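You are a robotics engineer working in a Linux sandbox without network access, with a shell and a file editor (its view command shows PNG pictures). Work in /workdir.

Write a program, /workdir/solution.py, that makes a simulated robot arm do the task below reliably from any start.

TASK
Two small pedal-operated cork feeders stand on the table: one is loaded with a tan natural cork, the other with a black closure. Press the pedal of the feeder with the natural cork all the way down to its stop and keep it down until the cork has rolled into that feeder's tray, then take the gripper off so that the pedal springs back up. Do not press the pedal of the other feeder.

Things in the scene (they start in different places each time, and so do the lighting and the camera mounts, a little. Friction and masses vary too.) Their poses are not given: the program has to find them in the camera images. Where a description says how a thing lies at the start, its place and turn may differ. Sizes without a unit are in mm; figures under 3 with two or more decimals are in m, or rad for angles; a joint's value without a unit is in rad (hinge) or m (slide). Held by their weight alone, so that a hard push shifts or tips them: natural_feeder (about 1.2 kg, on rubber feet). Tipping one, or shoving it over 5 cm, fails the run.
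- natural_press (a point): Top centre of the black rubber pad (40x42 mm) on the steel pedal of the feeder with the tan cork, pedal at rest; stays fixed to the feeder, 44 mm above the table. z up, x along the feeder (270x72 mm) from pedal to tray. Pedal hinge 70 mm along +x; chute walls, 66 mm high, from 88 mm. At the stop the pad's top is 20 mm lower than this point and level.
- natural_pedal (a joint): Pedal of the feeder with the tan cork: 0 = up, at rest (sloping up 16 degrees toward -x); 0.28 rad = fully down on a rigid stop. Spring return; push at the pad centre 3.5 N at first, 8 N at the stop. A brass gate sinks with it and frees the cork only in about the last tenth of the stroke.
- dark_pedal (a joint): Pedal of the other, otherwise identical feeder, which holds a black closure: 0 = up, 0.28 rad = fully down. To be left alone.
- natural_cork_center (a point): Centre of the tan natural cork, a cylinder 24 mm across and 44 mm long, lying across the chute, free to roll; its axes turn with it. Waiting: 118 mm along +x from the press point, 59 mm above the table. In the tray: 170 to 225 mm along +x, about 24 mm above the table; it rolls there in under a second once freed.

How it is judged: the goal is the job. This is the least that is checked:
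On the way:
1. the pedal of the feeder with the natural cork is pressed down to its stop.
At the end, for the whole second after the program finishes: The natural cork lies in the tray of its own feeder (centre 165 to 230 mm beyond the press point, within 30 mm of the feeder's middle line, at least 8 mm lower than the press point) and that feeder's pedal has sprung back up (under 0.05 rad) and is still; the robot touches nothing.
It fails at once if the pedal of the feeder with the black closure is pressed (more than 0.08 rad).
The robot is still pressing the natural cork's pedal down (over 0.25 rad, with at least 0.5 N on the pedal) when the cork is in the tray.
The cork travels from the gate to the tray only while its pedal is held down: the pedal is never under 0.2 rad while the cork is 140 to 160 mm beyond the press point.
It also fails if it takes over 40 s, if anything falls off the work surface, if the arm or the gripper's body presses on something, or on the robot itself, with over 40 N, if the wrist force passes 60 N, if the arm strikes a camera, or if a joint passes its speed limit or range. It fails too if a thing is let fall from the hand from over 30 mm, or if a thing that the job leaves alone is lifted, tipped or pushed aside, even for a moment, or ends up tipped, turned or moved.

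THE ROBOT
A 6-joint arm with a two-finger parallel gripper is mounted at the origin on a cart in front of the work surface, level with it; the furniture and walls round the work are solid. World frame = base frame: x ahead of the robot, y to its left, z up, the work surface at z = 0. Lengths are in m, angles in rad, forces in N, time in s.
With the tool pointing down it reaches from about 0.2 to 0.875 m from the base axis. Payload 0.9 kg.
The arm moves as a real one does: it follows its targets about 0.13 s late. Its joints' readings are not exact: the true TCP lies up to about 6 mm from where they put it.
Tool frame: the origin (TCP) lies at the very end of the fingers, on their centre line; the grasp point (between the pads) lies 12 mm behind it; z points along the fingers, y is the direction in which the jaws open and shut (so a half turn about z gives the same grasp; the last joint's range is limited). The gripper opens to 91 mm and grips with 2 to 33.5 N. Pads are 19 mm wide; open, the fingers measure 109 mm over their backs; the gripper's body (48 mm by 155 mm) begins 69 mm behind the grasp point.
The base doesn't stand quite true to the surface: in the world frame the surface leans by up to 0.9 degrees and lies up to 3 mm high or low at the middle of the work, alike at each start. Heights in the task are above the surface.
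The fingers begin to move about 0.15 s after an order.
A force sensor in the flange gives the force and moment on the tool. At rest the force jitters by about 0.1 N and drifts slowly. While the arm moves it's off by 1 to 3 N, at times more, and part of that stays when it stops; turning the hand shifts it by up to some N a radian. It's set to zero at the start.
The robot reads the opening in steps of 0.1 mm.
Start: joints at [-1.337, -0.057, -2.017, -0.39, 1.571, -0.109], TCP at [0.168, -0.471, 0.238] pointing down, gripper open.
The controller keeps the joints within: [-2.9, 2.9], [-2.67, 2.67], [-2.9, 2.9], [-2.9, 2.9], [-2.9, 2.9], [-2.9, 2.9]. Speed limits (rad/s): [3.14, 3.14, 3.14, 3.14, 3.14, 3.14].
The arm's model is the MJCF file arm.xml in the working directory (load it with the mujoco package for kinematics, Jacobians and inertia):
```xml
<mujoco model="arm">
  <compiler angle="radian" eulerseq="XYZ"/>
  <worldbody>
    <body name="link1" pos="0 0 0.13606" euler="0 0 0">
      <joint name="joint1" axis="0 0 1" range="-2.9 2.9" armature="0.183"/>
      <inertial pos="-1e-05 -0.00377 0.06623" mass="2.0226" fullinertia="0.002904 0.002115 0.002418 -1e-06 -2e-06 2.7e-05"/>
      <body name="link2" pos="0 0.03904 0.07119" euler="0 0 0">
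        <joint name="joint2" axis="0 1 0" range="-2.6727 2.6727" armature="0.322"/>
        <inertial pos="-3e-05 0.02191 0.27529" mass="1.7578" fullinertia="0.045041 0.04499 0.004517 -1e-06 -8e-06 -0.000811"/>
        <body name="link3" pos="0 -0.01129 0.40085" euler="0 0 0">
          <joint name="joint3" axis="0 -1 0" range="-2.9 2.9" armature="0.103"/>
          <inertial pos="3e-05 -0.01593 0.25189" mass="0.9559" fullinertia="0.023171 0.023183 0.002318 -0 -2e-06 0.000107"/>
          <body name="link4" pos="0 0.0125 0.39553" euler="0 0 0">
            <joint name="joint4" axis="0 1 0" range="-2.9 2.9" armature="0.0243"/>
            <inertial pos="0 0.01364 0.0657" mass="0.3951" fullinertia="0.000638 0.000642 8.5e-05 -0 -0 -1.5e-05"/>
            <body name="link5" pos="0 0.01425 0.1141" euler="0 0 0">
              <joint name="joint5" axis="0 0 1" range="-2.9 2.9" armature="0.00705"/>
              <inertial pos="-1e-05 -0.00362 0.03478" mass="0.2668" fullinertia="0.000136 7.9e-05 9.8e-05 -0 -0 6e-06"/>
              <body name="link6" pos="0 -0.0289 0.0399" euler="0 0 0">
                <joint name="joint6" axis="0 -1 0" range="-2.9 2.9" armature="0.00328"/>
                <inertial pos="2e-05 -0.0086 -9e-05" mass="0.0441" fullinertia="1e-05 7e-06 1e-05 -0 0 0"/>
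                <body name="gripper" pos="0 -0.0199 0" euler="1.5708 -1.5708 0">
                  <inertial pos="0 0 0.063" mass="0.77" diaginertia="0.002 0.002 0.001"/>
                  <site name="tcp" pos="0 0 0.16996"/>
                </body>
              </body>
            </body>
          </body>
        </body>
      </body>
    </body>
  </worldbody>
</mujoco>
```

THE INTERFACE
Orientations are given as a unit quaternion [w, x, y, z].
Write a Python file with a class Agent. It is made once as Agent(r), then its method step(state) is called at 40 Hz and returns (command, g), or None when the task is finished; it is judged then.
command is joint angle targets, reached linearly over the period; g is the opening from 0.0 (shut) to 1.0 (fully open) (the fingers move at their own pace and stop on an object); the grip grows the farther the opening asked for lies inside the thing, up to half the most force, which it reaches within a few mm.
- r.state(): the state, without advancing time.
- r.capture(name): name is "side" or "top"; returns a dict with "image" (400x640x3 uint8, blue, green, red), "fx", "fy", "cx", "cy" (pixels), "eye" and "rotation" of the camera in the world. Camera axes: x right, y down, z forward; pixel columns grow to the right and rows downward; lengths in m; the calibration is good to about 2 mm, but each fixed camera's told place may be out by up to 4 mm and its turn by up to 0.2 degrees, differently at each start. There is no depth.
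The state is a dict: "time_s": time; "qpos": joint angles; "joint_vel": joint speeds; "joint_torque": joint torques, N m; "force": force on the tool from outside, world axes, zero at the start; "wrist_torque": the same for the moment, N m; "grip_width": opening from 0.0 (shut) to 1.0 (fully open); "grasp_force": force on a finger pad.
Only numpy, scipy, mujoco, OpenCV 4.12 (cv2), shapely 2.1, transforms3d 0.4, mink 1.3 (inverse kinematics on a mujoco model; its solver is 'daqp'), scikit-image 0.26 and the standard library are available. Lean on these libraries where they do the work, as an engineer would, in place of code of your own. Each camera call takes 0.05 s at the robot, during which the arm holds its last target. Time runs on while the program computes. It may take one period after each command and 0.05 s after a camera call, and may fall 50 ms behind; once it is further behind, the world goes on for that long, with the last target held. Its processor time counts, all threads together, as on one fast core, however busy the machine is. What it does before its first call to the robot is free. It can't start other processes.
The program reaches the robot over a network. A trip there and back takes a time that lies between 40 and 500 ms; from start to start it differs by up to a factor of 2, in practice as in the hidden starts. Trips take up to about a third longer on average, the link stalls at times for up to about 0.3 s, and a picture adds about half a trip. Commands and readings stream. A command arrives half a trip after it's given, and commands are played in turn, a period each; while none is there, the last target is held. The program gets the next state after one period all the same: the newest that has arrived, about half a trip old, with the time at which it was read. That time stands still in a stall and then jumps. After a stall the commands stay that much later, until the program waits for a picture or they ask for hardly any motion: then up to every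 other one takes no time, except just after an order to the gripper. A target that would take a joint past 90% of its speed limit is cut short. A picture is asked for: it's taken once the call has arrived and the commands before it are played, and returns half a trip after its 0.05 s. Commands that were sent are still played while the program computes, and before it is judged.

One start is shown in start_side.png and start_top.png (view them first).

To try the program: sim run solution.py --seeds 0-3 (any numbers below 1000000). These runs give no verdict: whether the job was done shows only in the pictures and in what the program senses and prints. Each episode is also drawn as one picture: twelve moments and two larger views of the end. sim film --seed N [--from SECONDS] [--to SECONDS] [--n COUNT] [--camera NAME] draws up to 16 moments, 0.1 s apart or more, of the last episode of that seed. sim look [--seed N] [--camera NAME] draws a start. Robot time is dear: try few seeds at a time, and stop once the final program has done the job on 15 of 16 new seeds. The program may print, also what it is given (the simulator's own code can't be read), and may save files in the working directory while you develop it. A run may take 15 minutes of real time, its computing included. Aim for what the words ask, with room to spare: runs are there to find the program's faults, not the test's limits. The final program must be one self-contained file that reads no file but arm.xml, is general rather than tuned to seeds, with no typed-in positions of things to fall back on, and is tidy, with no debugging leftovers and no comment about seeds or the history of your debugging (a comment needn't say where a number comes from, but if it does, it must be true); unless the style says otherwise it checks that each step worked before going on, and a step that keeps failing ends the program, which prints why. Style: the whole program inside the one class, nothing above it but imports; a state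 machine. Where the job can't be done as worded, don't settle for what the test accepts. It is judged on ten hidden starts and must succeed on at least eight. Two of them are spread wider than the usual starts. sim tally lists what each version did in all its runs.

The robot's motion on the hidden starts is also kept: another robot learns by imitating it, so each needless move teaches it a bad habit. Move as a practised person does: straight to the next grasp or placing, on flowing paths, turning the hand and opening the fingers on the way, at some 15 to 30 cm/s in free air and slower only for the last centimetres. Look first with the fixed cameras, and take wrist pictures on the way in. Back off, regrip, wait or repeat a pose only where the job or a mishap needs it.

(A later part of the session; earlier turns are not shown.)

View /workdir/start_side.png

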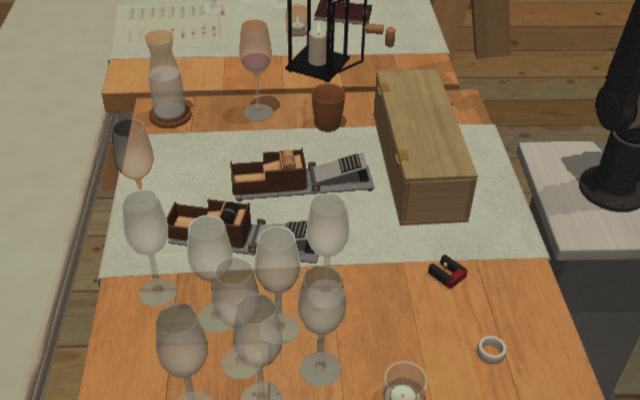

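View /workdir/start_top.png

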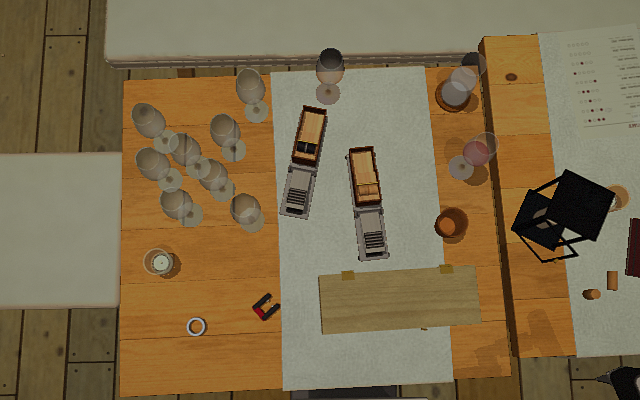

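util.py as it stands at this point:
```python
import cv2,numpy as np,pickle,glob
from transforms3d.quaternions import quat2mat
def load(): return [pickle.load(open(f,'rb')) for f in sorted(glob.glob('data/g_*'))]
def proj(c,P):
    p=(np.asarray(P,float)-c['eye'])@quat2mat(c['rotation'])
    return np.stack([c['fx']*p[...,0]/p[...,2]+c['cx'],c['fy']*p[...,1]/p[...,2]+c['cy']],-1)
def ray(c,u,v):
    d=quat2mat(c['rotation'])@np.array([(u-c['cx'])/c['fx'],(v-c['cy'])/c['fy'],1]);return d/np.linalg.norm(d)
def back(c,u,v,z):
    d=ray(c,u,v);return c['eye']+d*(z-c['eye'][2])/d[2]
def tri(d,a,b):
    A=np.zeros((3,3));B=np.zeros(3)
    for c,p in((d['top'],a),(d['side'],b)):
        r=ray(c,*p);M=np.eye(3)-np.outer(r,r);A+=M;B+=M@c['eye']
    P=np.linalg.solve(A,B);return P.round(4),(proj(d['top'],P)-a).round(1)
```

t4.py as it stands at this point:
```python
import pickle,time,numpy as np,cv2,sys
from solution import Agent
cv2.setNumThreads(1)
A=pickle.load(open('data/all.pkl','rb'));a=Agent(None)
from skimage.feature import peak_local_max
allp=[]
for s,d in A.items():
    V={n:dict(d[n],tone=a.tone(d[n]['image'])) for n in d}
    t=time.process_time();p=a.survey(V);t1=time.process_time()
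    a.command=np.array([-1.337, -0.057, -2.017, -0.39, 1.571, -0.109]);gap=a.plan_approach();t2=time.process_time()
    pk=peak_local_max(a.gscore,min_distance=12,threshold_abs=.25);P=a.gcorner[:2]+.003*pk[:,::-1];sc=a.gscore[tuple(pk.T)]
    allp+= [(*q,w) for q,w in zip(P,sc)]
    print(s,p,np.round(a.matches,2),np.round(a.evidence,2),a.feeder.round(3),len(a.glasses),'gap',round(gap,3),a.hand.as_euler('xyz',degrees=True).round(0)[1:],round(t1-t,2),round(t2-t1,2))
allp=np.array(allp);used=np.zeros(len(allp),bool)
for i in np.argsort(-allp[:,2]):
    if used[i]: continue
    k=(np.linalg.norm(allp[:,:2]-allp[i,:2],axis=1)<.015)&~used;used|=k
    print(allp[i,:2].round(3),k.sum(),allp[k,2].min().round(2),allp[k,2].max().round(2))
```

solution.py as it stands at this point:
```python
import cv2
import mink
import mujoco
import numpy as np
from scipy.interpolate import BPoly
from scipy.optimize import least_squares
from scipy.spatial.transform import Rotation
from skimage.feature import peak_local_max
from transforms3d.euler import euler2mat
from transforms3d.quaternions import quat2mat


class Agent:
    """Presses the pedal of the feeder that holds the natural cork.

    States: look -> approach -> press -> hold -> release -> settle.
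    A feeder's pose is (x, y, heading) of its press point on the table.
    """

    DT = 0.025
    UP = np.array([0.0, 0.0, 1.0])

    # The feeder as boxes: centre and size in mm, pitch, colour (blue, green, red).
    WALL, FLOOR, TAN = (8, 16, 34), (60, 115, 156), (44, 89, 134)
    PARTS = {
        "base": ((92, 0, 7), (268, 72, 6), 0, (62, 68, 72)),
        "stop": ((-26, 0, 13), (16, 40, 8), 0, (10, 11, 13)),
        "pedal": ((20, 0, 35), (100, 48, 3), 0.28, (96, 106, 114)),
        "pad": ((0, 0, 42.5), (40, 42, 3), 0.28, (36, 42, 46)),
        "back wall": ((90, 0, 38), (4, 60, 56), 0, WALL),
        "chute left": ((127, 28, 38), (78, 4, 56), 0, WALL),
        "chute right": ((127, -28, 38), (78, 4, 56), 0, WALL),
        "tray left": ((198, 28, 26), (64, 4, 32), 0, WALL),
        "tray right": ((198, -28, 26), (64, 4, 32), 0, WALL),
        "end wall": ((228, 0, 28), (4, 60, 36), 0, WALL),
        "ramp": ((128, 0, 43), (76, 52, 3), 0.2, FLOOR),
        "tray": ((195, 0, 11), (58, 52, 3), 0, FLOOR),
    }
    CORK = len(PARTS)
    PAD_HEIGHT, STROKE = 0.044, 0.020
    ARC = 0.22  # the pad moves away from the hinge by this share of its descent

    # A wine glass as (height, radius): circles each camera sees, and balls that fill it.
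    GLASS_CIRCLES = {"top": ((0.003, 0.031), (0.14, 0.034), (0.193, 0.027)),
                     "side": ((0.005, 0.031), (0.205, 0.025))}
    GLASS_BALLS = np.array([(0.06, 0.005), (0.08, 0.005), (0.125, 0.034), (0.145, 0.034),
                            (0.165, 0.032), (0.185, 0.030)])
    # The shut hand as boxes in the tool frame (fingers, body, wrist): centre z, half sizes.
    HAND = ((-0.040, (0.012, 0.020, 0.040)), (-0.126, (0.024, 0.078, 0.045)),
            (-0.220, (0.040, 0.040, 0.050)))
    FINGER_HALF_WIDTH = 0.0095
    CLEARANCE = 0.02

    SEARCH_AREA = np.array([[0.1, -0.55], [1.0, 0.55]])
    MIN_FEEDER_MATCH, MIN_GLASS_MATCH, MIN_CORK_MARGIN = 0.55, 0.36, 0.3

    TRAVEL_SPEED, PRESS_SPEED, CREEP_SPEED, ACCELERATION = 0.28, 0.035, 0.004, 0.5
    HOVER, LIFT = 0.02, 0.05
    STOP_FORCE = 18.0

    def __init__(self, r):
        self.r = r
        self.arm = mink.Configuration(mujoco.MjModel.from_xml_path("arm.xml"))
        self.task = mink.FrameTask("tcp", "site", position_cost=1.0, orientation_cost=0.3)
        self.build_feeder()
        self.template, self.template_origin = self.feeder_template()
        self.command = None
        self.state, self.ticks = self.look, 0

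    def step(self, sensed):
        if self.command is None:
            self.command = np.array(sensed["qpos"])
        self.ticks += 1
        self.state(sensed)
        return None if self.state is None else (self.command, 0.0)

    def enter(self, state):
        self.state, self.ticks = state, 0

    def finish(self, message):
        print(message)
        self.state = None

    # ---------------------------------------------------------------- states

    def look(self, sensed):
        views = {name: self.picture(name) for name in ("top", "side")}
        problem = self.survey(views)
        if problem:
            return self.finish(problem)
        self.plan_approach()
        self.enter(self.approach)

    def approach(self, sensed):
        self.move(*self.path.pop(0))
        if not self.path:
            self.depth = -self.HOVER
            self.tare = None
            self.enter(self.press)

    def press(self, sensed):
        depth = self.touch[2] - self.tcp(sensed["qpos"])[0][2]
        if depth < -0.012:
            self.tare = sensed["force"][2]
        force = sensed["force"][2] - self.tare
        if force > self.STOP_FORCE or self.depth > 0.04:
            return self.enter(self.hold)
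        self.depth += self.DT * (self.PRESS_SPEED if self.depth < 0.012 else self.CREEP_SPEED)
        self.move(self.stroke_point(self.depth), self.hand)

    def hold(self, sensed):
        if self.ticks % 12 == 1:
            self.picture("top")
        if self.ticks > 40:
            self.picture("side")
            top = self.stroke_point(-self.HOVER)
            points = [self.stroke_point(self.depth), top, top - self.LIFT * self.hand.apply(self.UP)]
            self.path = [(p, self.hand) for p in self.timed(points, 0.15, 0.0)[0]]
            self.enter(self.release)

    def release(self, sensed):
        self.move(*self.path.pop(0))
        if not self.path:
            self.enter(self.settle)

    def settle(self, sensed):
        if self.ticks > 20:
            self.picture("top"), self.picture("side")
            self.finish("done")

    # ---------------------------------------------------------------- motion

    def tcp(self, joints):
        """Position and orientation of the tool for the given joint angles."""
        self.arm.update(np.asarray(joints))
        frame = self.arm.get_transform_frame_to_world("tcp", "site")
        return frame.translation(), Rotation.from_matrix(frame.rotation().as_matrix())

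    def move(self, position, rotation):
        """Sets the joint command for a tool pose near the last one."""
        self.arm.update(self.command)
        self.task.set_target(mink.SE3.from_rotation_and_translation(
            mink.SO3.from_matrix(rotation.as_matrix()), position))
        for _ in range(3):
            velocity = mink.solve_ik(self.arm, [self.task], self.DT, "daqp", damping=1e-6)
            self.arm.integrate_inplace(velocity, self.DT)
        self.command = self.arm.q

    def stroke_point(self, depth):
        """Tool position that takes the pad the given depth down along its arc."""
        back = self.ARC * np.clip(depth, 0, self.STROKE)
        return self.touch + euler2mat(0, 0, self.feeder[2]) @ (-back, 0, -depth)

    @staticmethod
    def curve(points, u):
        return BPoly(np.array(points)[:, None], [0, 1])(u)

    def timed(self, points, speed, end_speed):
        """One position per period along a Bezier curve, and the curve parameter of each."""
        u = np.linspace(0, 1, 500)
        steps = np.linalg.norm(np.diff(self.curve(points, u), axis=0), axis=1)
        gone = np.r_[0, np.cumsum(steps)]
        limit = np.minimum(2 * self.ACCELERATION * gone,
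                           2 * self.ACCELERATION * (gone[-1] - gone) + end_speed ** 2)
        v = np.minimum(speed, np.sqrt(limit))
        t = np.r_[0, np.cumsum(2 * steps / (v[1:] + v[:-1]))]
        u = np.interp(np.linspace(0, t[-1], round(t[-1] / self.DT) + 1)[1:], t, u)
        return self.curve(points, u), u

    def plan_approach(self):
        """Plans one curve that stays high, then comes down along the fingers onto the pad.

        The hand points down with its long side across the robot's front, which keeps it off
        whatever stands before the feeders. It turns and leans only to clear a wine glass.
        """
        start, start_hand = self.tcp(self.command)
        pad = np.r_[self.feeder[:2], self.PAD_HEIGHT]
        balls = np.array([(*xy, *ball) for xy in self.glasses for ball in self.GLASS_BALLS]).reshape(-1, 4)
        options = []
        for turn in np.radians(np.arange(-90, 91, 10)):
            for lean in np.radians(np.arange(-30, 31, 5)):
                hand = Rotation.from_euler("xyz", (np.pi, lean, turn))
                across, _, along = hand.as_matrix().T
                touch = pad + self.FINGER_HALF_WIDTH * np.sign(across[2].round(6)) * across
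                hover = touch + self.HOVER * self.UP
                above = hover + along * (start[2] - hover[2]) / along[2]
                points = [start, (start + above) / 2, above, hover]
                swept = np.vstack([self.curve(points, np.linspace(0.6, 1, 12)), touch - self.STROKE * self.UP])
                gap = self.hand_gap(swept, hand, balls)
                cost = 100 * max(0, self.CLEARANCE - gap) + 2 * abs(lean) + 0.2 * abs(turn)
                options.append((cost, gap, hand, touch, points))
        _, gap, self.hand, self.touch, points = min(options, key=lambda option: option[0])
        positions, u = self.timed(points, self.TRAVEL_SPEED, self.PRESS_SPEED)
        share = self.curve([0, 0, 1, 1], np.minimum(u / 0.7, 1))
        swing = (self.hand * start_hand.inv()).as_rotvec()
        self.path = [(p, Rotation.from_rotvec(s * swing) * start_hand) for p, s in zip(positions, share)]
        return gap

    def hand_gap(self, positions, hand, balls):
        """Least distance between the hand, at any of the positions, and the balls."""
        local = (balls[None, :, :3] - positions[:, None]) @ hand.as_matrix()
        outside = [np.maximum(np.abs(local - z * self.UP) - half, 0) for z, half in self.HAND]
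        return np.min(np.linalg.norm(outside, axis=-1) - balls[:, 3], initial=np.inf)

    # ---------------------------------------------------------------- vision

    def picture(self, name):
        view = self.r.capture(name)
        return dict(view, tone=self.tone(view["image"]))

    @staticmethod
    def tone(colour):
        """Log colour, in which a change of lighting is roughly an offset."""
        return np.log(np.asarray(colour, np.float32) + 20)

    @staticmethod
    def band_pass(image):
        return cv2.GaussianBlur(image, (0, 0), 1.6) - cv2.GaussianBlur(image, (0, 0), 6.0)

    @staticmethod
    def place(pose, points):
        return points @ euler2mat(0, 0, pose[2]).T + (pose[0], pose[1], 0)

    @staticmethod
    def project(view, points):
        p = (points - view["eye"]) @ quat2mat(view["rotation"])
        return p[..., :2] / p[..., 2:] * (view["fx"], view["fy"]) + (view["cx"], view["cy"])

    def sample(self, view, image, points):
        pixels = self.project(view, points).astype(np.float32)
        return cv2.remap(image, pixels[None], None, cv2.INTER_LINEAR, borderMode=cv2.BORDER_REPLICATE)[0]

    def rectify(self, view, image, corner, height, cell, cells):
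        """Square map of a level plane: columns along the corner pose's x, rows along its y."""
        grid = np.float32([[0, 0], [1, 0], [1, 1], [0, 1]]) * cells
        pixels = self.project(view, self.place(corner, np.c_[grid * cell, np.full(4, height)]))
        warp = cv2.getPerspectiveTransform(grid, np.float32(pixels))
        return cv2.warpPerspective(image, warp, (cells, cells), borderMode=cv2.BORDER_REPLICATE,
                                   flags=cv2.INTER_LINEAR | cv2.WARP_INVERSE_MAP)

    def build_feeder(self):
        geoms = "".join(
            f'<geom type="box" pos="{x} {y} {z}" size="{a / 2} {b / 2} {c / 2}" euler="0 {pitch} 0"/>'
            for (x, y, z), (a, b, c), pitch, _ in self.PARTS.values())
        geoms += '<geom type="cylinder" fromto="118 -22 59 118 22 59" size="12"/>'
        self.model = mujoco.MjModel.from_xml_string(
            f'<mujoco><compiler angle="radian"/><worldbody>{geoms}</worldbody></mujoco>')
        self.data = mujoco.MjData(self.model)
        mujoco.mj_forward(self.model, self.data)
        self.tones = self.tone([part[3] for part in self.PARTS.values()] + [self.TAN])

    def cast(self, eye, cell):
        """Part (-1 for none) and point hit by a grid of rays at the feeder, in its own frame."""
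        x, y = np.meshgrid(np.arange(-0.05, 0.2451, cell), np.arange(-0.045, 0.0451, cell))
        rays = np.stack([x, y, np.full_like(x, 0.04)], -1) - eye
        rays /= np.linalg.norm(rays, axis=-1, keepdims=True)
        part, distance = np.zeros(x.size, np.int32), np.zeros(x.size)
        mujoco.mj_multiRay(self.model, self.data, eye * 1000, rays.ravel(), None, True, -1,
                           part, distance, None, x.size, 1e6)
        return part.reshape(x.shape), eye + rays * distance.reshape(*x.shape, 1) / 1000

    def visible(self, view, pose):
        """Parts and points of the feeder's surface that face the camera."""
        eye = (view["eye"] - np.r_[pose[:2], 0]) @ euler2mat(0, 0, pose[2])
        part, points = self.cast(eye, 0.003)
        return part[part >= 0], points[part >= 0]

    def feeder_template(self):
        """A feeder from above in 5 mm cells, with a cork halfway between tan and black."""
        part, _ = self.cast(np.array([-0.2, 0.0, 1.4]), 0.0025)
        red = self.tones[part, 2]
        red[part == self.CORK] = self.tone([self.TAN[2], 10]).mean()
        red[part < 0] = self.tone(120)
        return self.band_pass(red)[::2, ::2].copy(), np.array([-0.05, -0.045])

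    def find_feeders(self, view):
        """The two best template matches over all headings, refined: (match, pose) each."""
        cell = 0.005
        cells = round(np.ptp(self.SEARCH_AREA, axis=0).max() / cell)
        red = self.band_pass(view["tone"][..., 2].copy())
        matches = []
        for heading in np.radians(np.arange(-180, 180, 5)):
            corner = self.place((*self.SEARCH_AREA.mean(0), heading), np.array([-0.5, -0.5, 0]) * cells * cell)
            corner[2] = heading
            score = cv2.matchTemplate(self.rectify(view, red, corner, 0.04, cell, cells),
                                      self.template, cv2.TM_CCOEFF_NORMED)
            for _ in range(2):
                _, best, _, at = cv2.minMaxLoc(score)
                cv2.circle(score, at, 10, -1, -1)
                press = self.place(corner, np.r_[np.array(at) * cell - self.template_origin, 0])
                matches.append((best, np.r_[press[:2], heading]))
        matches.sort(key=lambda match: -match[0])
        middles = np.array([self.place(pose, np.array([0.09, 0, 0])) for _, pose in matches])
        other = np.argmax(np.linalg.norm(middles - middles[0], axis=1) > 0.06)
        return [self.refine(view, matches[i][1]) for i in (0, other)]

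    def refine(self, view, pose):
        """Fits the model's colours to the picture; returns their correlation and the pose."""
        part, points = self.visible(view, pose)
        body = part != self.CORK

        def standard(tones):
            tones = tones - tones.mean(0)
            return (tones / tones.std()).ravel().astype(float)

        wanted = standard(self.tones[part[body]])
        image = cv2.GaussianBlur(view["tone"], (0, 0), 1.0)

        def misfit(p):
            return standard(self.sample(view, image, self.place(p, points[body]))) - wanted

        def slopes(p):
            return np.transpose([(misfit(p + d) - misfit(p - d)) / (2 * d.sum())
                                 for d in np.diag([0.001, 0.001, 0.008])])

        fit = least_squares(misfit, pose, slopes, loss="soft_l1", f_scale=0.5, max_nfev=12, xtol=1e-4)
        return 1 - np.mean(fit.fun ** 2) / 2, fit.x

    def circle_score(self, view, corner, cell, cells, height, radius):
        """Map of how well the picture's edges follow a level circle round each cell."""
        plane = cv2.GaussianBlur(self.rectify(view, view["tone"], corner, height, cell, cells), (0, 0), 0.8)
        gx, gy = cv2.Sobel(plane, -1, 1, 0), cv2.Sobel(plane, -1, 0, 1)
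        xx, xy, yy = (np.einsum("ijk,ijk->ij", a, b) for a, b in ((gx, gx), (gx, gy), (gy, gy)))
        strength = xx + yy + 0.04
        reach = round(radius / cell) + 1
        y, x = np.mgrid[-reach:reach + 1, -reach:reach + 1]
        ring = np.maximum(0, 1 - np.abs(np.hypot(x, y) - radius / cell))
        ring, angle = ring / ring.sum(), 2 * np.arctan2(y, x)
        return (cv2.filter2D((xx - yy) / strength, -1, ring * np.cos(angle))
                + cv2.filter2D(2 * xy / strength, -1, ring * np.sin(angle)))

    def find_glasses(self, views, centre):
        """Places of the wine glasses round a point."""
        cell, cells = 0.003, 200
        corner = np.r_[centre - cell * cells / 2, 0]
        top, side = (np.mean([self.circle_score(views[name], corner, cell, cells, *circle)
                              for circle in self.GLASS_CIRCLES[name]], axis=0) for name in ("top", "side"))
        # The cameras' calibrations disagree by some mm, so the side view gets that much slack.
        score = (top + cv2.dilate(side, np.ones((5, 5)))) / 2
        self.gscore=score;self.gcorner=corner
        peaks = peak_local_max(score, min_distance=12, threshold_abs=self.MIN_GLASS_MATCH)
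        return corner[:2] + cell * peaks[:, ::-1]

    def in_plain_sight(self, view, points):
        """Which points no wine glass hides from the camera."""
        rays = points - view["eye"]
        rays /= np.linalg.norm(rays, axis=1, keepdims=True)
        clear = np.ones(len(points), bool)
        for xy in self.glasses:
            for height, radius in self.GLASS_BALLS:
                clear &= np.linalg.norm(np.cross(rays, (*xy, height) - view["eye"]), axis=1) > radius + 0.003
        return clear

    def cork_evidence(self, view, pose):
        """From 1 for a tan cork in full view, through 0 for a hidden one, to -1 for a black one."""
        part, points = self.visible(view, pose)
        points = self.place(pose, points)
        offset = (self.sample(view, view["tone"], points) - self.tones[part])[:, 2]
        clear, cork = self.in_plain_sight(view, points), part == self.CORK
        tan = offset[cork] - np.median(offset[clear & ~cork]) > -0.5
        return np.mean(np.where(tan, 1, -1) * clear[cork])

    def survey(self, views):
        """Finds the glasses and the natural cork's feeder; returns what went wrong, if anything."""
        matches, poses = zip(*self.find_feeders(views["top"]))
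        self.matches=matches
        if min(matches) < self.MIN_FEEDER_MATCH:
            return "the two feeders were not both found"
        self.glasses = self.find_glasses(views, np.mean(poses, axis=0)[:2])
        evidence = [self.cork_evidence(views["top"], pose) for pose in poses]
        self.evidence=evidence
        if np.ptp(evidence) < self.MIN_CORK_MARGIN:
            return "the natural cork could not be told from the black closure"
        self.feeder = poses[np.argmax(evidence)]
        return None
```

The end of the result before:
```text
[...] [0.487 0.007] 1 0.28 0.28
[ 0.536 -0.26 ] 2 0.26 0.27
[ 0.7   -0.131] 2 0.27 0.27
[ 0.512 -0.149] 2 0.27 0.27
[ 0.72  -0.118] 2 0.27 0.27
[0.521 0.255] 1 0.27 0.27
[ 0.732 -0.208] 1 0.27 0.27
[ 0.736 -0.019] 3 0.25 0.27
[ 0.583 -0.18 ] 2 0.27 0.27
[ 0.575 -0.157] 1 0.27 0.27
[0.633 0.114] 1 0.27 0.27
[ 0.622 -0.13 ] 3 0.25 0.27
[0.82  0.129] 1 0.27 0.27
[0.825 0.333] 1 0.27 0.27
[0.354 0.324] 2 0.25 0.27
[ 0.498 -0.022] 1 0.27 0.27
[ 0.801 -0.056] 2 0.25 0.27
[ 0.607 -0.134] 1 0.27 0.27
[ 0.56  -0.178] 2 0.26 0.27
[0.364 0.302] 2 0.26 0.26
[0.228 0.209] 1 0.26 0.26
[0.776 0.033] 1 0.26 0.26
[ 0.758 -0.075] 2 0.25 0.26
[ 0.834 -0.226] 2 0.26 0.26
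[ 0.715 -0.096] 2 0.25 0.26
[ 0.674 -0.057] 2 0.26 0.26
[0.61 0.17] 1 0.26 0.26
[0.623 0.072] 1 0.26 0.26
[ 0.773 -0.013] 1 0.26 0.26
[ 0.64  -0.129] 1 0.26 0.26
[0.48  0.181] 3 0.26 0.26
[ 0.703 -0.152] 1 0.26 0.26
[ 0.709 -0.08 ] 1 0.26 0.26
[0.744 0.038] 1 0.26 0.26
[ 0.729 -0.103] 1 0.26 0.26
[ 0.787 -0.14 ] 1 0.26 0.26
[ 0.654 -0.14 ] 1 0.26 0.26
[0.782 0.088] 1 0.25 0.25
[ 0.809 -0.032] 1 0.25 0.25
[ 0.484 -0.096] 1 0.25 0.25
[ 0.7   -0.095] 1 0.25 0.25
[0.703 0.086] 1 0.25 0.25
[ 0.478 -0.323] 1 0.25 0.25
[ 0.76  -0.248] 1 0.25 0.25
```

```bash
cd /workdir; cat > t5.py <<'E'
import pickle,time,numpy as np,cv2
from solution import Agent
from util import *
from skimage.feature import peak_local_max
A=pickle.load(open('data/all.pkl','rb'));a=Agent(None)
def sil(view,xy,prof,M=48):
    phi=np.linspace(0,2*np.pi,M,endpoint=False)
    base=np.c_[xy,np.zeros(len(xy))]
    d=base+(0,0,.15)-view['eye'];d/=np.linalg.norm(d,axis=1,keepdims=True)
    flat=np.c_[np.cos(phi),np.sin(phi),0*phi]@quat2mat(view['rotation']).T
    n=flat-(d@flat.T)[...,None]*d[:,None]
    h=np.linalg.norm(n[...,:2],axis=-1,keepdims=True)+1e-9
    k=np.argmax(h*prof[:,1]+n[...,2:]*prof[:,0],-1)
    P=np.concatenate([xy[:,None]+n[...,:2]/h*prof[k,1:],prof[k,:1]],-1)
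    return a.project(view,P),phi
prof=np.array([(.096,.008),(.1,.017),(.107,.025),(.118,.031),(.135,.034),(.16,.032),(.203,.025)])
if __name__=='__main__':
  ims=[]
  for s in (1,12,34):
    for n in('top','side'):
      v=A[s][n];uv,_=sil(v,np.array([[.5715,.256],[.748,.305]]),prof,200)
      c=uv[0].mean(0).astype(int)-45
      im=cv2.resize(v['image'][c[1]:c[1]+90,c[0]:c[0]+90],None,fx=7,fy=7,interpolation=cv2.INTER_CUBIC)
      for p in uv.reshape(-1,2)[::2]: cv2.circle(im,tuple(((p-c+.5)*7).astype(int).tolist()),1,(255,255,0),-1)
      ims.append(im)
  cv2.imwrite('z.png',np.vstack([np.hstack(ims[0::2]),np.hstack(ims[1::2])]))
E
python t5.py
```

View /workdir/z.png

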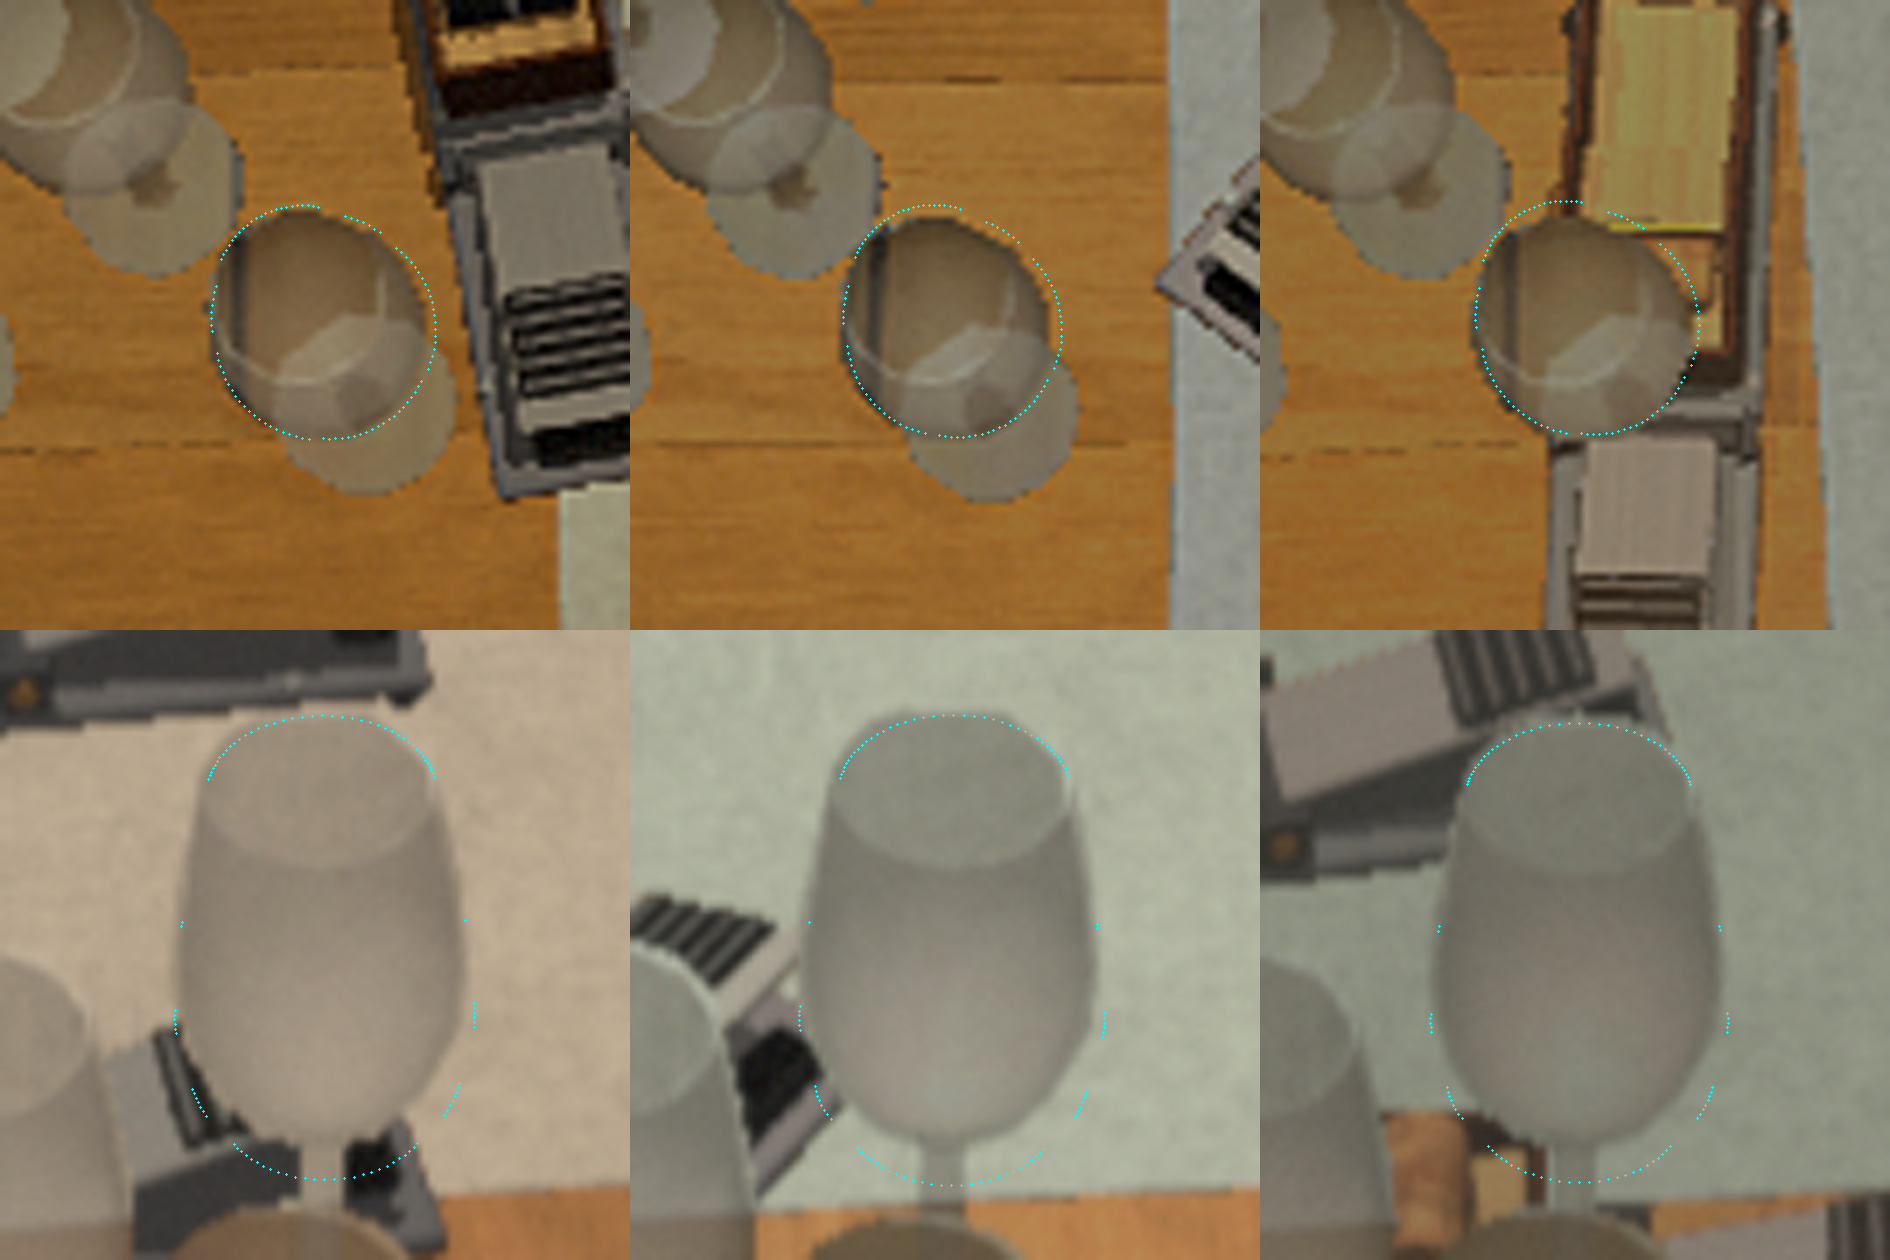

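```bash
cd /workdir; cat > t6.py <<'E'
import pickle,time,numpy as np,cv2
from solution import Agent
from skimage.feature import peak_local_max
A=pickle.load(open('data/all.pkl','rb'));a=Agent(None)
true=np.array([[.572,.256],[.748,.305],[.847,.247],[.651,.332],[.697,-.268],[.705,.39],[.9,.06],[.59,.41],[.68,.46],[.78,.47]])
rows=[]
cell,cells=.003,220;corner=np.array([.25,-.3,0])
for s,d in A.items():
    V={n:dict(d[n],tone=a.tone(d[n]['image'])) for n in d}
    top=np.mean([a.circle_score(V['top'],corner,cell,cells,*c) for c in((.003,.031),(.15,.033),(.197,.026))],0)
    side=cv2.dilate(np.mean([a.circle_score(V['side'],corner,cell,cells,*c) for c in((.005,.031),(.205,.025))],0),np.ones((5,5)))
    cl=[]
    for n in('top','side'):
      p=cv2.GaussianBlur(a.rectify(V[n],V[n]['tone'],corner,.165,cell,cells),(0,0),.8)
      g=np.sqrt((cv2.Sobel(p,-1,1,0)**2+cv2.Sobel(p,-1,0,1)**2).sum(2))
      K=cv2.getStructuringElement(cv2.MORPH_ELLIPSE,(15,15)).astype(np.float32)
      cl.append(cv2.filter2D(g,-1,K/K.sum()))
    sc=(top+side)/2
    for pk in peak_local_max(sc-.25*cl[0],min_distance=12,threshold_abs=.1):
        P=corner[:2]+cell*pk[::-1];k=tuple(pk);dd=np.linalg.norm(true-P,axis=1)
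        rows.append((s,*P,dd.argmin() if dd.min()<.015 else -1,top[k],side[k],*[c[k] for c in cl]))
R=np.array(rows);np.save('data/R.npy',R)
np.set_printoptions(suppress=True,precision=3,linewidth=150)
f=(R[:,4]+R[:,5])/2-.25*R[:,6]
k=R[:,3]==0;print(k.sum());print(np.c_[R,f][k][np.argsort(f[k])[:8]])
k=R[:,3]==-1;print(np.c_[R,f][k][np.argsort(-f[k])[:40]])
E
python t6.py
```

```text
80
[[23.     0.568  0.258  0.     0.393  0.442  0.603  0.227  0.267]
 [ 2.     0.568  0.255  0.     0.466  0.532  0.736  0.261  0.315]
 [62.     0.568  0.258  0.     0.472  0.52   0.681  0.214  0.326]
 [ 7.     0.571  0.258  0.     0.461  0.576  0.649  0.212  0.356]
 [34.     0.568  0.258  0.     0.342  0.682  0.588  0.172  0.365]
 [57.     0.568  0.258  0.     0.414  0.669  0.672  0.21   0.373]
 [28.     0.568  0.258  0.     0.437  0.677  0.708  0.189  0.38 ]
 [11.     0.571  0.258  0.     0.605  0.51   0.7    0.225  0.382]]
[[14.     0.715  0.12  -1.     0.502  0.503  0.471  1.593  0.385]
 [27.     0.655  0.117 -1.     0.145  0.607  0.067  0.679  0.359]
 [46.     0.571  0.033 -1.     0.087  0.635  0.058  0.689  0.347]
 [ 8.     0.76   0.168 -1.     0.149  0.574  0.076  0.84   0.343]
 [14.     0.748 -0.237 -1.     0.321  0.438  0.162  0.578  0.339]
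 [28.     0.772  0.168 -1.     0.184  0.528  0.082  1.421  0.336]
 [29.     0.865 -0.117 -1.     0.211  0.492  0.08   0.156  0.331]
 [ 5.     0.559  0.036 -1.     0.251  0.453  0.088  0.075  0.33 ]
 [68.     0.496 -0.258 -1.     0.398  0.449  0.394  2.212  0.325]
 [17.     0.76   0.168 -1.     0.149  0.537  0.08   1.29   0.323]
 [49.     0.703  0.102 -1.     0.475  0.322  0.305  0.907  0.323]
 [68.     0.763  0.168 -1.     0.132  0.547  0.07   1.337  0.322]
 [ 5.     0.847  0.015 -1.     0.173  0.504  0.08   1.346  0.318]
 [59.     0.706  0.168 -1.     0.31   0.361  0.072  1.289  0.318]
 [12.     0.859 -0.123 -1.     0.215  0.456  0.08   0.193  0.316]
 [72.     0.721  0.228 -1.     0.177  0.522  0.143  1.121  0.314]
 [37.     0.865 -0.114 -1.     0.182  0.472  0.081  0.225  0.307]
 [38.     0.658  0.132 -1.     0.111  0.532  0.062  0.479  0.306]
 [59.     0.712  0.105 -1.     0.523  0.308  0.441  1.352  0.305]
 [72.     0.685  0.021 -1.     0.293  0.577  0.523  1.431  0.305]
 [13.     0.664  0.132 -1.     0.302  0.529  0.444  0.683  0.304]
 [65.     0.862 -0.12  -1.     0.193  0.451  0.074  0.223  0.304]
 [13.     0.688  0.015 -1.     0.127  0.506  0.056  0.676  0.303]
 [55.     0.847  0.015 -1.     0.173  0.473  0.082  1.074  0.303]
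 [15.     0.859 -0.123 -1.     0.198  0.442  0.078  0.208  0.301]
 [ 6.     0.862 -0.12  -1.     0.158  0.482  0.079  0.208  0.3  ]
 [14.     0.847  0.015 -1.     0.145  0.492  0.078  1.259  0.299]
 [34.     0.847  0.009 -1.     0.11   0.522  0.072  0.987  0.298]
 [69.     0.847  0.012 -1.     0.133  0.499  0.073  1.21   0.298]
 [66.     0.862 -0.123 -1.     0.189  0.446  0.082  0.213  0.297]
 [34.     0.862 -0.123 -1.     0.201  0.431  0.074  0.162  0.297]
 [33.     0.706  0.162 -1.     0.222  0.408  0.072  0.776  0.297]
 [14.     0.715  0.057 -1.     0.122  0.498  0.058  1.917  0.296]
 [16.     0.859 -0.123 -1.     0.176  0.455  0.079  0.2    0.296]
 [18.     0.679  0.018 -1.     0.145  0.477  0.066  0.457  0.295]
 [78.     0.847  0.015 -1.     0.121  0.505  0.074  1.386  0.294]
 [49.     0.862 -0.12  -1.     0.166  0.467  0.089  0.187  0.294]
 [17.     0.859 -0.12  -1.     0.188  0.439  0.079  0.183  0.294]
 [18.     0.862 -0.123 -1.     0.192  0.437  0.084  0.195  0.294]
 [ 8.     0.862 -0.114 -1.     0.162  0.465  0.083  0.204  0.293]]
```

```bash
cd /workdir; python - <<'E'
s=open('solution.py').read()
a=s.index('    def circle_score');b=s.index('    def in_plain_sight')
s=s[:a]+'''    def edges(self, view, corner, cell, cells, height):
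        """Products xx, xy, yy of the picture's gradient, mapped onto a level plane."""
        plane = cv2.GaussianBlur(self.rectify(view, view["tone"], corner, height, cell, cells), (0, 0), 0.8)
        gx, gy = cv2.Sobel(plane, -1, 1, 0), cv2.Sobel(plane, -1, 0, 1)
        return [np.einsum("ijk,ijk->ij", a, b) for a, b in ((gx, gx), (gx, gy), (gy, gy))]

    @staticmethod
    def circle_score(edges, radius):
        """Map of how well the edges follow a circle round each cell (radius in cells)."""
        xx, xy, yy = edges
        strength = xx + yy + 0.04
        reach = round(radius) + 1
        y, x = np.mgrid[-reach:reach + 1, -reach:reach + 1]
        ring = np.maximum(0, 1 - np.abs(np.hypot(x, y) - radius))
        ring, angle = ring / ring.sum(), 2 * np.arctan2(y, x)
        return (cv2.filter2D((xx - yy) / strength, -1, ring * np.cos(angle))
                + cv2.filter2D(2 * xy / strength, -1, ring * np.sin(angle)))

    def find_glasses(self, views, centre):
        """Places of the wine glasses round a point: round in both views, with a smooth bowl."""
        cell, cells = 0.003, 220
        grid = np.r_[centre - cell * cells / 2, 0], cell, cells
        top, side = (np.mean([self.circle_score(self.edges(views[name], *grid, height), radius / cell)
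                              for height, radius in self.GLASS_CIRCLES[name]], axis=0).clip(0)
                     for name in ("top", "side"))
        xx, _, yy = self.edges(views["side"], *grid, self.GLASS_BOWL_HEIGHT)
        smooth = cv2.blur(np.sqrt(xx + yy), (11, 11)) < self.MAX_BOWL_TEXTURE
        # The cameras' calibrations disagree by some mm, so the side view gets that much slack.
        score = np.sqrt(top * cv2.dilate(side * smooth, np.ones((5, 5))))
        self.gscore=score;self.gcorner=grid[0]
        peaks = peak_local_max(score, min_distance=12, threshold_abs=self.MIN_GLASS_MATCH)
        return grid[0][:2] + cell * peaks[:, ::-1]

'''+s[b:]
s=s.replace('(0.14, 0.034), (0.193, 0.027)','(0.15, 0.033), (0.197, 0.026)')
s=s.replace('''[(0.06, 0.005), (0.08, 0.005), (0.125, 0.034), (0.145, 0.034),
                            (0.165, 0.032), (0.185, 0.030)])''','''[(0.08, 0.005), (0.10, 0.005), (0.14, 0.033), (0.165, 0.032), (0.19, 0.030)])
    GLASS_BOWL_HEIGHT, MAX_BOWL_TEXTURE = 0.165, 0.3''')
s=s.replace('0.55, 0.36, 0.3','0.55, 0.37, 0.3')
open('solution.py','w').write(s)
E
OMP_NUM_THREADS=1 python t4.py | head -110
```

```text
0 None [0.82 0.82] [-0.91  0.72] [ 0.533  0.146 -0.347] 4 gap 0.027 [ 0. 30.] 0.36 0.06
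1 None [0.83 0.86] [-0.97  0.89] [ 0.568 -0.03   0.083] 4 gap 0.176 [0. 0.] 0.34 0.06
2 None [0.79 0.84] [-0.67  0.9 ] [ 0.544  0.215 -0.32 ] 5 gap 0.02 [-25.  60.] 0.35 0.06
3 None [0.79 0.87] [-0.95  0.61] [ 0.553 -0.151 -0.089] 2 gap 0.094 [0. 0.] 0.34 0.04
4 None [0.83 0.8 ] [-0.97  0.61] [ 0.597  0.076 -0.316] 3 gap 0.069 [0. 0.] 0.36 0.05
5 None [0.81 0.84] [-0.97  0.8 ] [ 0.554 -0.032 -0.216] 4 gap 0.158 [0. 0.] 0.36 0.06
6 None [0.83 0.82] [-0.84  0.7 ] [ 0.489  0.186 -0.183] 3 gap 0.022 [0. 0.] 0.35 0.05
7 None [0.82 0.79] [ 0.77 -0.95] [ 0.529  0.043 -0.247] 5 gap 0.014 [-30. -10.] 0.37 0.06
8 None [0.83 0.76] [-0.9   0.73] [ 0.419  0.258 -0.001] 5 gap 0.08 [0. 0.] 0.36 0.06
9 None [0.78 0.87] [-0.95  0.95] [ 0.514 -0.139  0.001] 2 gap 0.129 [0. 0.] 0.33 0.04
10 None [0.84 0.83] [ 1.   -0.86] [ 0.565  0.036 -0.278] 2 gap 0.207 [0. 0.] 0.34 0.04
11 None [0.76 0.83] [-0.95  0.73] [ 0.436  0.241 -0.346] 4 gap 0.066 [0. 0.] 0.33 0.06
12 None [0.85 0.81] [ 0.78 -0.97] [ 0.583 -0.072 -0.267] 5 gap 0.217 [0. 0.] 0.35 0.07
13 None [0.81 0.84] [-0.95  0.65] [ 0.558 -0.025 -0.23 ] 3 gap 0.17 [0. 0.] 0.48 0.05
14 None [0.81 0.83] [-0.91  0.89] [ 0.52  -0.095  0.044] 3 gap 0.149 [0. 0.] 0.36 0.05
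15 None [0.84 0.84] [-0.94  0.58] [ 0.565  0.147 -0.33 ] 3 gap 0.025 [  0. -50.] 0.42 0.09
16 None [0.78 0.85] [-0.9  0.6] [ 0.551 -0.072 -0.188] 3 gap 0.219 [0. 0.] 0.41 0.06
17 None [0.81 0.83] [ 0.72 -0.98] [ 0.597  0.017 -0.183] 1 gap 0.176 [0. 0.] 0.44 0.04
18 None [0.83 0.8 ] [-0.94  0.83] [ 0.527  0.    -0.316] 4 gap 0.147 [0. 0.] 0.44 0.06
19 None [0.83 0.82] [ 0.53 -0.7 ] [ 0.529 -0.043 -0.316] 3 gap 0.188 [0. 0.] 0.36 0.05
20 None [0.71 0.61] [ 0.77 -0.76] [ 0.521 -0.072 -0.107] 3 gap 0.218 [0. 0.] 0.32 0.05
21 None [0.82 0.83] [-0.88  0.73] [ 0.51   0.25  -0.307] 3 gap 0.024 [-20.   0.] 0.33 0.05
22 None [0.85 0.82] [ 0.7  -0.97] [ 0.554 -0.012 -0.055] 4 gap 0.157 [0. 0.] 0.38 0.06
23 None [0.77 0.69] [-0.92  0.44] [ 0.483  0.264 -0.303] 3 gap 0.023 [-5.  0.] 0.39 0.05
24 None [0.78 0.84] [-0.86  0.5 ] [ 0.555 -0.14  -0.123] 3 gap 0.093 [0. 0.] 0.36 0.05
25 None [0.73 0.72] [-0.97  0.44] [ 0.517 -0.005 -0.185] 1 gap 0.204 [0. 0.] 0.37 0.04
26 None [0.81 0.84] [-0.87  0.91] [ 0.56   0.201 -0.032] 3 gap 0.022 [-20.  70.] 0.34 0.06
27 None [0.85 0.79] [ 0.73 -0.95] [ 0.549 -0.035 -0.199] 3 gap 0.181 [0. 0.] 0.51 0.07
28 None [0.87 0.83] [-0.92  0.7 ] [ 0.518  0.259 -0.338] 4 gap 0.022 [-25.   0.] 0.52 0.08
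29 None [0.86 0.85] [-0.96  1.  ] [ 0.386  0.206 -0.229] 4 gap 0.021 [-25. -10.] 0.5 0.08
30 None [0.75 0.71] [-0.95  0.62] [ 0.431  0.232 -0.066] 3 gap 0.067 [0. 0.] 0.5 0.1
31 None [0.79 0.85] [-0.93  0.53] [ 0.549 -0.073 -0.131] 3 gap 0.133 [0. 0.] 0.62 0.1
32 None [0.78 0.85] [-0.93  0.6 ] [ 0.554 -0.085 -0.201] 4 gap 0.122 [0. 0.] 0.64 0.11
33 None [0.8  0.78] [ 0.6 -1. ] [ 0.535  0.01  -0.234] 4 gap 0.134 [0. 0.] 0.55 0.09
34 None [0.82 0.78] [-0.92  0.28] [ 0.486  0.251 -0.057] 5 gap 0.03 [-10.   0.] 0.5 0.11
35 None [0.75 0.81] [-0.93  0.73] [ 0.507 -0.042  0.07 ] 3 gap 0.19 [0. 0.] 0.56 0.08
36 None [0.84 0.83] [-0.98  0.73] [ 0.496  0.177 -0.17 ] 3 gap 0.024 [ 0. 10.] 0.71 0.1
37 None [0.81 0.84] [-0.95  0.89] [ 0.59  -0.075 -0.031] 3 gap 0.101 [0. 0.] 0.6 0.08
38 None [0.83 0.84] [-0.98  0.76] [ 0.537  0.216 -0.077] 3 gap 0.02 [-25.  30.] 0.6 0.1
39 None [0.79 0.81] [-0.97  0.93] [ 0.549  0.014 -0.215] 4 gap 0.134 [0. 0.] 0.63 0.1
40 None [0.84 0.83] [-0.9  0.8] [ 0.523  0.018 -0.329] 4 gap 0.13 [0. 0.] 0.53 0.09
41 None [0.8  0.79] [-0.94  0.55] [0.556 0.09  0.021] 4 gap 0.055 [0. 0.] 0.55 0.1
42 None [0.8  0.81] [-0.83  0.63] [ 0.512  0.154 -0.04 ] 3 gap 0.03 [ 0. 20.] 0.63 0.09
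43 None [0.85 0.83] [-0.83  0.91] [0.566 0.034 0.032] 2 gap 0.112 [0. 0.] 0.54 0.09
44 None [0.83 0.83] [-0.78  0.94] [ 0.507 -0.001  0.091] 1 gap 0.219 [0. 0.] 0.51 0.06
45 None [0.78 0.78] [-0.8   0.83] [0.553 0.044 0.01 ] 3 gap 0.103 [0. 0.] 0.44 0.06
46 None [0.86 0.83] [-0.76  0.83] [ 0.513  0.103 -0.063] 2 gap 0.046 [0. 0.] 0.47 0.05
47 None [0.83 0.86] [-0.9   0.84] [ 0.568  0.195 -0.31 ] 3 gap 0.019 [ 15. -90.] 0.42 0.07
48 None [0.86 0.82] [-0.89  0.69] [ 0.513  0.028 -0.04 ] 1 gap 0.235 [0. 0.] 0.43 0.06
49 None [0.82 0.84] [-0.83  0.85] [ 0.558  0.11  -0.067] 3 gap 0.035 [0. 0.] 0.45 0.07
50 None [0.78 0.79] [-1.   0.8] [0.525 0.119 0.078] 4 gap 0.03 [0. 0.] 0.43 0.08
51 None [0.86 0.82] [ 0.96 -0.76] [ 0.566 -0.116 -0.253] 4 gap 0.093 [0. 0.] 0.44 0.1
52 None [0.74 0.78] [-0.95  0.99] [ 0.554 -0.035 -0.351] 4 gap 0.179 [0. 0.] 0.5 0.07
53 None [0.85 0.68] [ 0.79 -0.87] [ 0.504 -0.089  0.067] 2 gap 0.239 [0. 0.] 0.39 0.06
54 None [0.77 0.82] [-1.    0.75] [ 0.508  0.036 -0.094] 3 gap 0.114 [0. 0.] 0.51 0.05
55 None [0.82 0.86] [-0.81  0.59] [ 0.543 -0.081 -0.245] 2 gap 0.132 [0. 0.] 0.36 0.04
56 None [0.81 0.81] [-0.79  0.98] [ 0.499  0.157 -0.022] 4 gap 0.029 [ 0. 10.] 0.35 0.06
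57 None [0.83 0.85] [-0.97  0.92] [ 0.499  0.234 -0.202] 3 gap 0.021 [-10.  10.] 0.41 0.05
58 None [0.77 0.8 ] [-0.81  0.86] [ 0.522 -0.08  -0.248] 4 gap 0.147 [0. 0.] 0.41 0.08
59 None [0.75 0.85] [-0.95  0.76] [ 0.565 -0.03  -0.18 ] 4 gap 0.174 [0. 0.] 0.38 0.06
60 None [0.77 0.76] [ 0.62 -0.93] [0.558 0.005 0.093] 3 gap 0.142 [0. 0.] 0.34 0.05
61 None [0.85 0.86] [-0.86  0.54] [ 0.569 -0.05  -0.031] 4 gap 0.194 [0. 0.] 0.33 0.06
62 None [0.76 0.79] [-0.01  0.88] [ 0.517  0.02  -0.221] 4 gap 0.13 [0. 0.] 0.38 0.06
63 None [0.78 0.79] [-0.89  0.7 ] [ 0.525 -0.037 -0.112] 3 gap 0.184 [0. 0.] 0.34 0.05
64 None [0.8  0.88] [-0.94  0.72] [ 0.553 -0.155 -0.209] 4 gap 0.096 [0. 0.] 0.35 0.06
65 None [0.75 0.79] [-1.    0.75] [ 0.53   0.036 -0.241] 6 gap 0.113 [0. 0.] 0.34 0.07
66 None [0.81 0.79] [-0.95  0.86] [ 0.529 -0.085 -0.069] 4 gap 0.137 [0. 0.] 0.34 0.06
67 None [0.83 0.8 ] [ 0.56 -0.75] [ 0.52  -0.116 -0.222] 3 gap 0.263 [0. 0.] 0.35 0.05
68 None [0.69 0.76] [-0.96  0.47] [ 0.539  0.259 -0.077] 6 gap 0.008 [-30.   0.] 0.33 0.06
69 None [0.84 0.81] [-0.85  0.95] [ 0.562  0.053 -0.018] 4 gap 0.093 [0. 0.] 0.33 0.06
70 None [0.82 0.79] [-0.8   0.79] [0.58  0.031 0.084] 2 gap 0.115 [0. 0.] 0.32 0.04
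71 None [0.78 0.82] [-0.97  0.7 ] [ 0.502  0.214 -0.067] 4 gap 0.024 [-10.  10.] 0.33 0.06
72 None [0.74 0.83] [-0.82  0.8 ] [ 0.573 -0.085 -0.289] 3 gap 0.111 [0. 0.] 0.31 0.05
73 None [0.8  0.85] [-0.87  0.69] [ 0.55  -0.145  0.097] 1 gap 0.1 [0. 0.] 0.32 0.04
74 None [0.74 0.82] [-0.92  1.  ] [ 0.586  0.008 -0.048] 3 gap 0.136 [0. 0.] 0.32 0.05
75 None [0.82 0.79] [-0.94  0.7 ] [ 0.502  0.088 -0.043] 3 gap -0.009 [ 30. -30.] 0.32 0.05
76 None [0.8  0.78] [-0.92  0.95] [ 0.492  0.159 -0.026] 3 gap 0.023 [0. 0.] 0.33 0.05
77 None [0.8 0.8] [-0.92  0.98] [ 0.51   0.032 -0.194] 4 gap 0.118 [0. 0.] 0.32 0.06
78 None [0.82 0.87] [-0.96  0.76] [ 0.557 -0.074  0.028] 5 gap 0.22 [0. 0.] 0.33 0.06
79 None [0.83 0.75] [ 0.78 -0.92] [ 0.587 -0.075 -0.335] 3 gap 0.221 [0. 0.] 0.32 0.05
[0.572 0.258] 74 0.42 0.73
[0.748 0.305] 56 0.41 0.7
[0.848 0.249] 29 0.48 0.68
[0.651 0.332] 48 0.43 0.65
[ 0.694 -0.264] 32 0.39 0.54
[0.585 0.408] 4 0.31 0.53
[0.706 0.392] 10 0.29 0.51
[ 0.886 -0.254] 4 0.4 0.46
[0.317 0.21 ] 5 0.32 0.41
[ 0.874 -0.245] 1 0.4 0.4
[0.359 0.228] 3 0.28 0.4
[0.491 0.089] 1 0.39 0.39
[0.433 0.185] 2 0.33 0.39
[0.386 0.215] 10 0.25 0.39
[0.564 0.033] 8 0.27 0.38
[ 0.689 -0.048] 1 0.38 0.38
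[0.512 0.042] 5 0.31 0.38
[0.637 0.229] 1 0.37 0.37
[0.571 0.053] 2 0.27 0.37
[0.499 0.173] 2 0.29 0.36
[0.371 0.211] 4 0.25 0.36
[ 0.619 -0.075] 7 0.25 0.36
[ 0.655 -0.018] 2 0.33 0.36
[0.619 0.052] 3 0.28 0.36
[0.462 0.426] 1 0.36 0.36
[0.668 0.159] 4 0.28 0.36
[0.55  0.024] 2 0.25 0.36
[0.573 0.113] 2 0.29 0.36
[0.387 0.275] 1 0.36 0.36
[0.497 0.149] 7 0.27 0.35
Exception ignored on flushing sys.stdout:
BrokenPipeError: [Errno 32] Broken pipe
```

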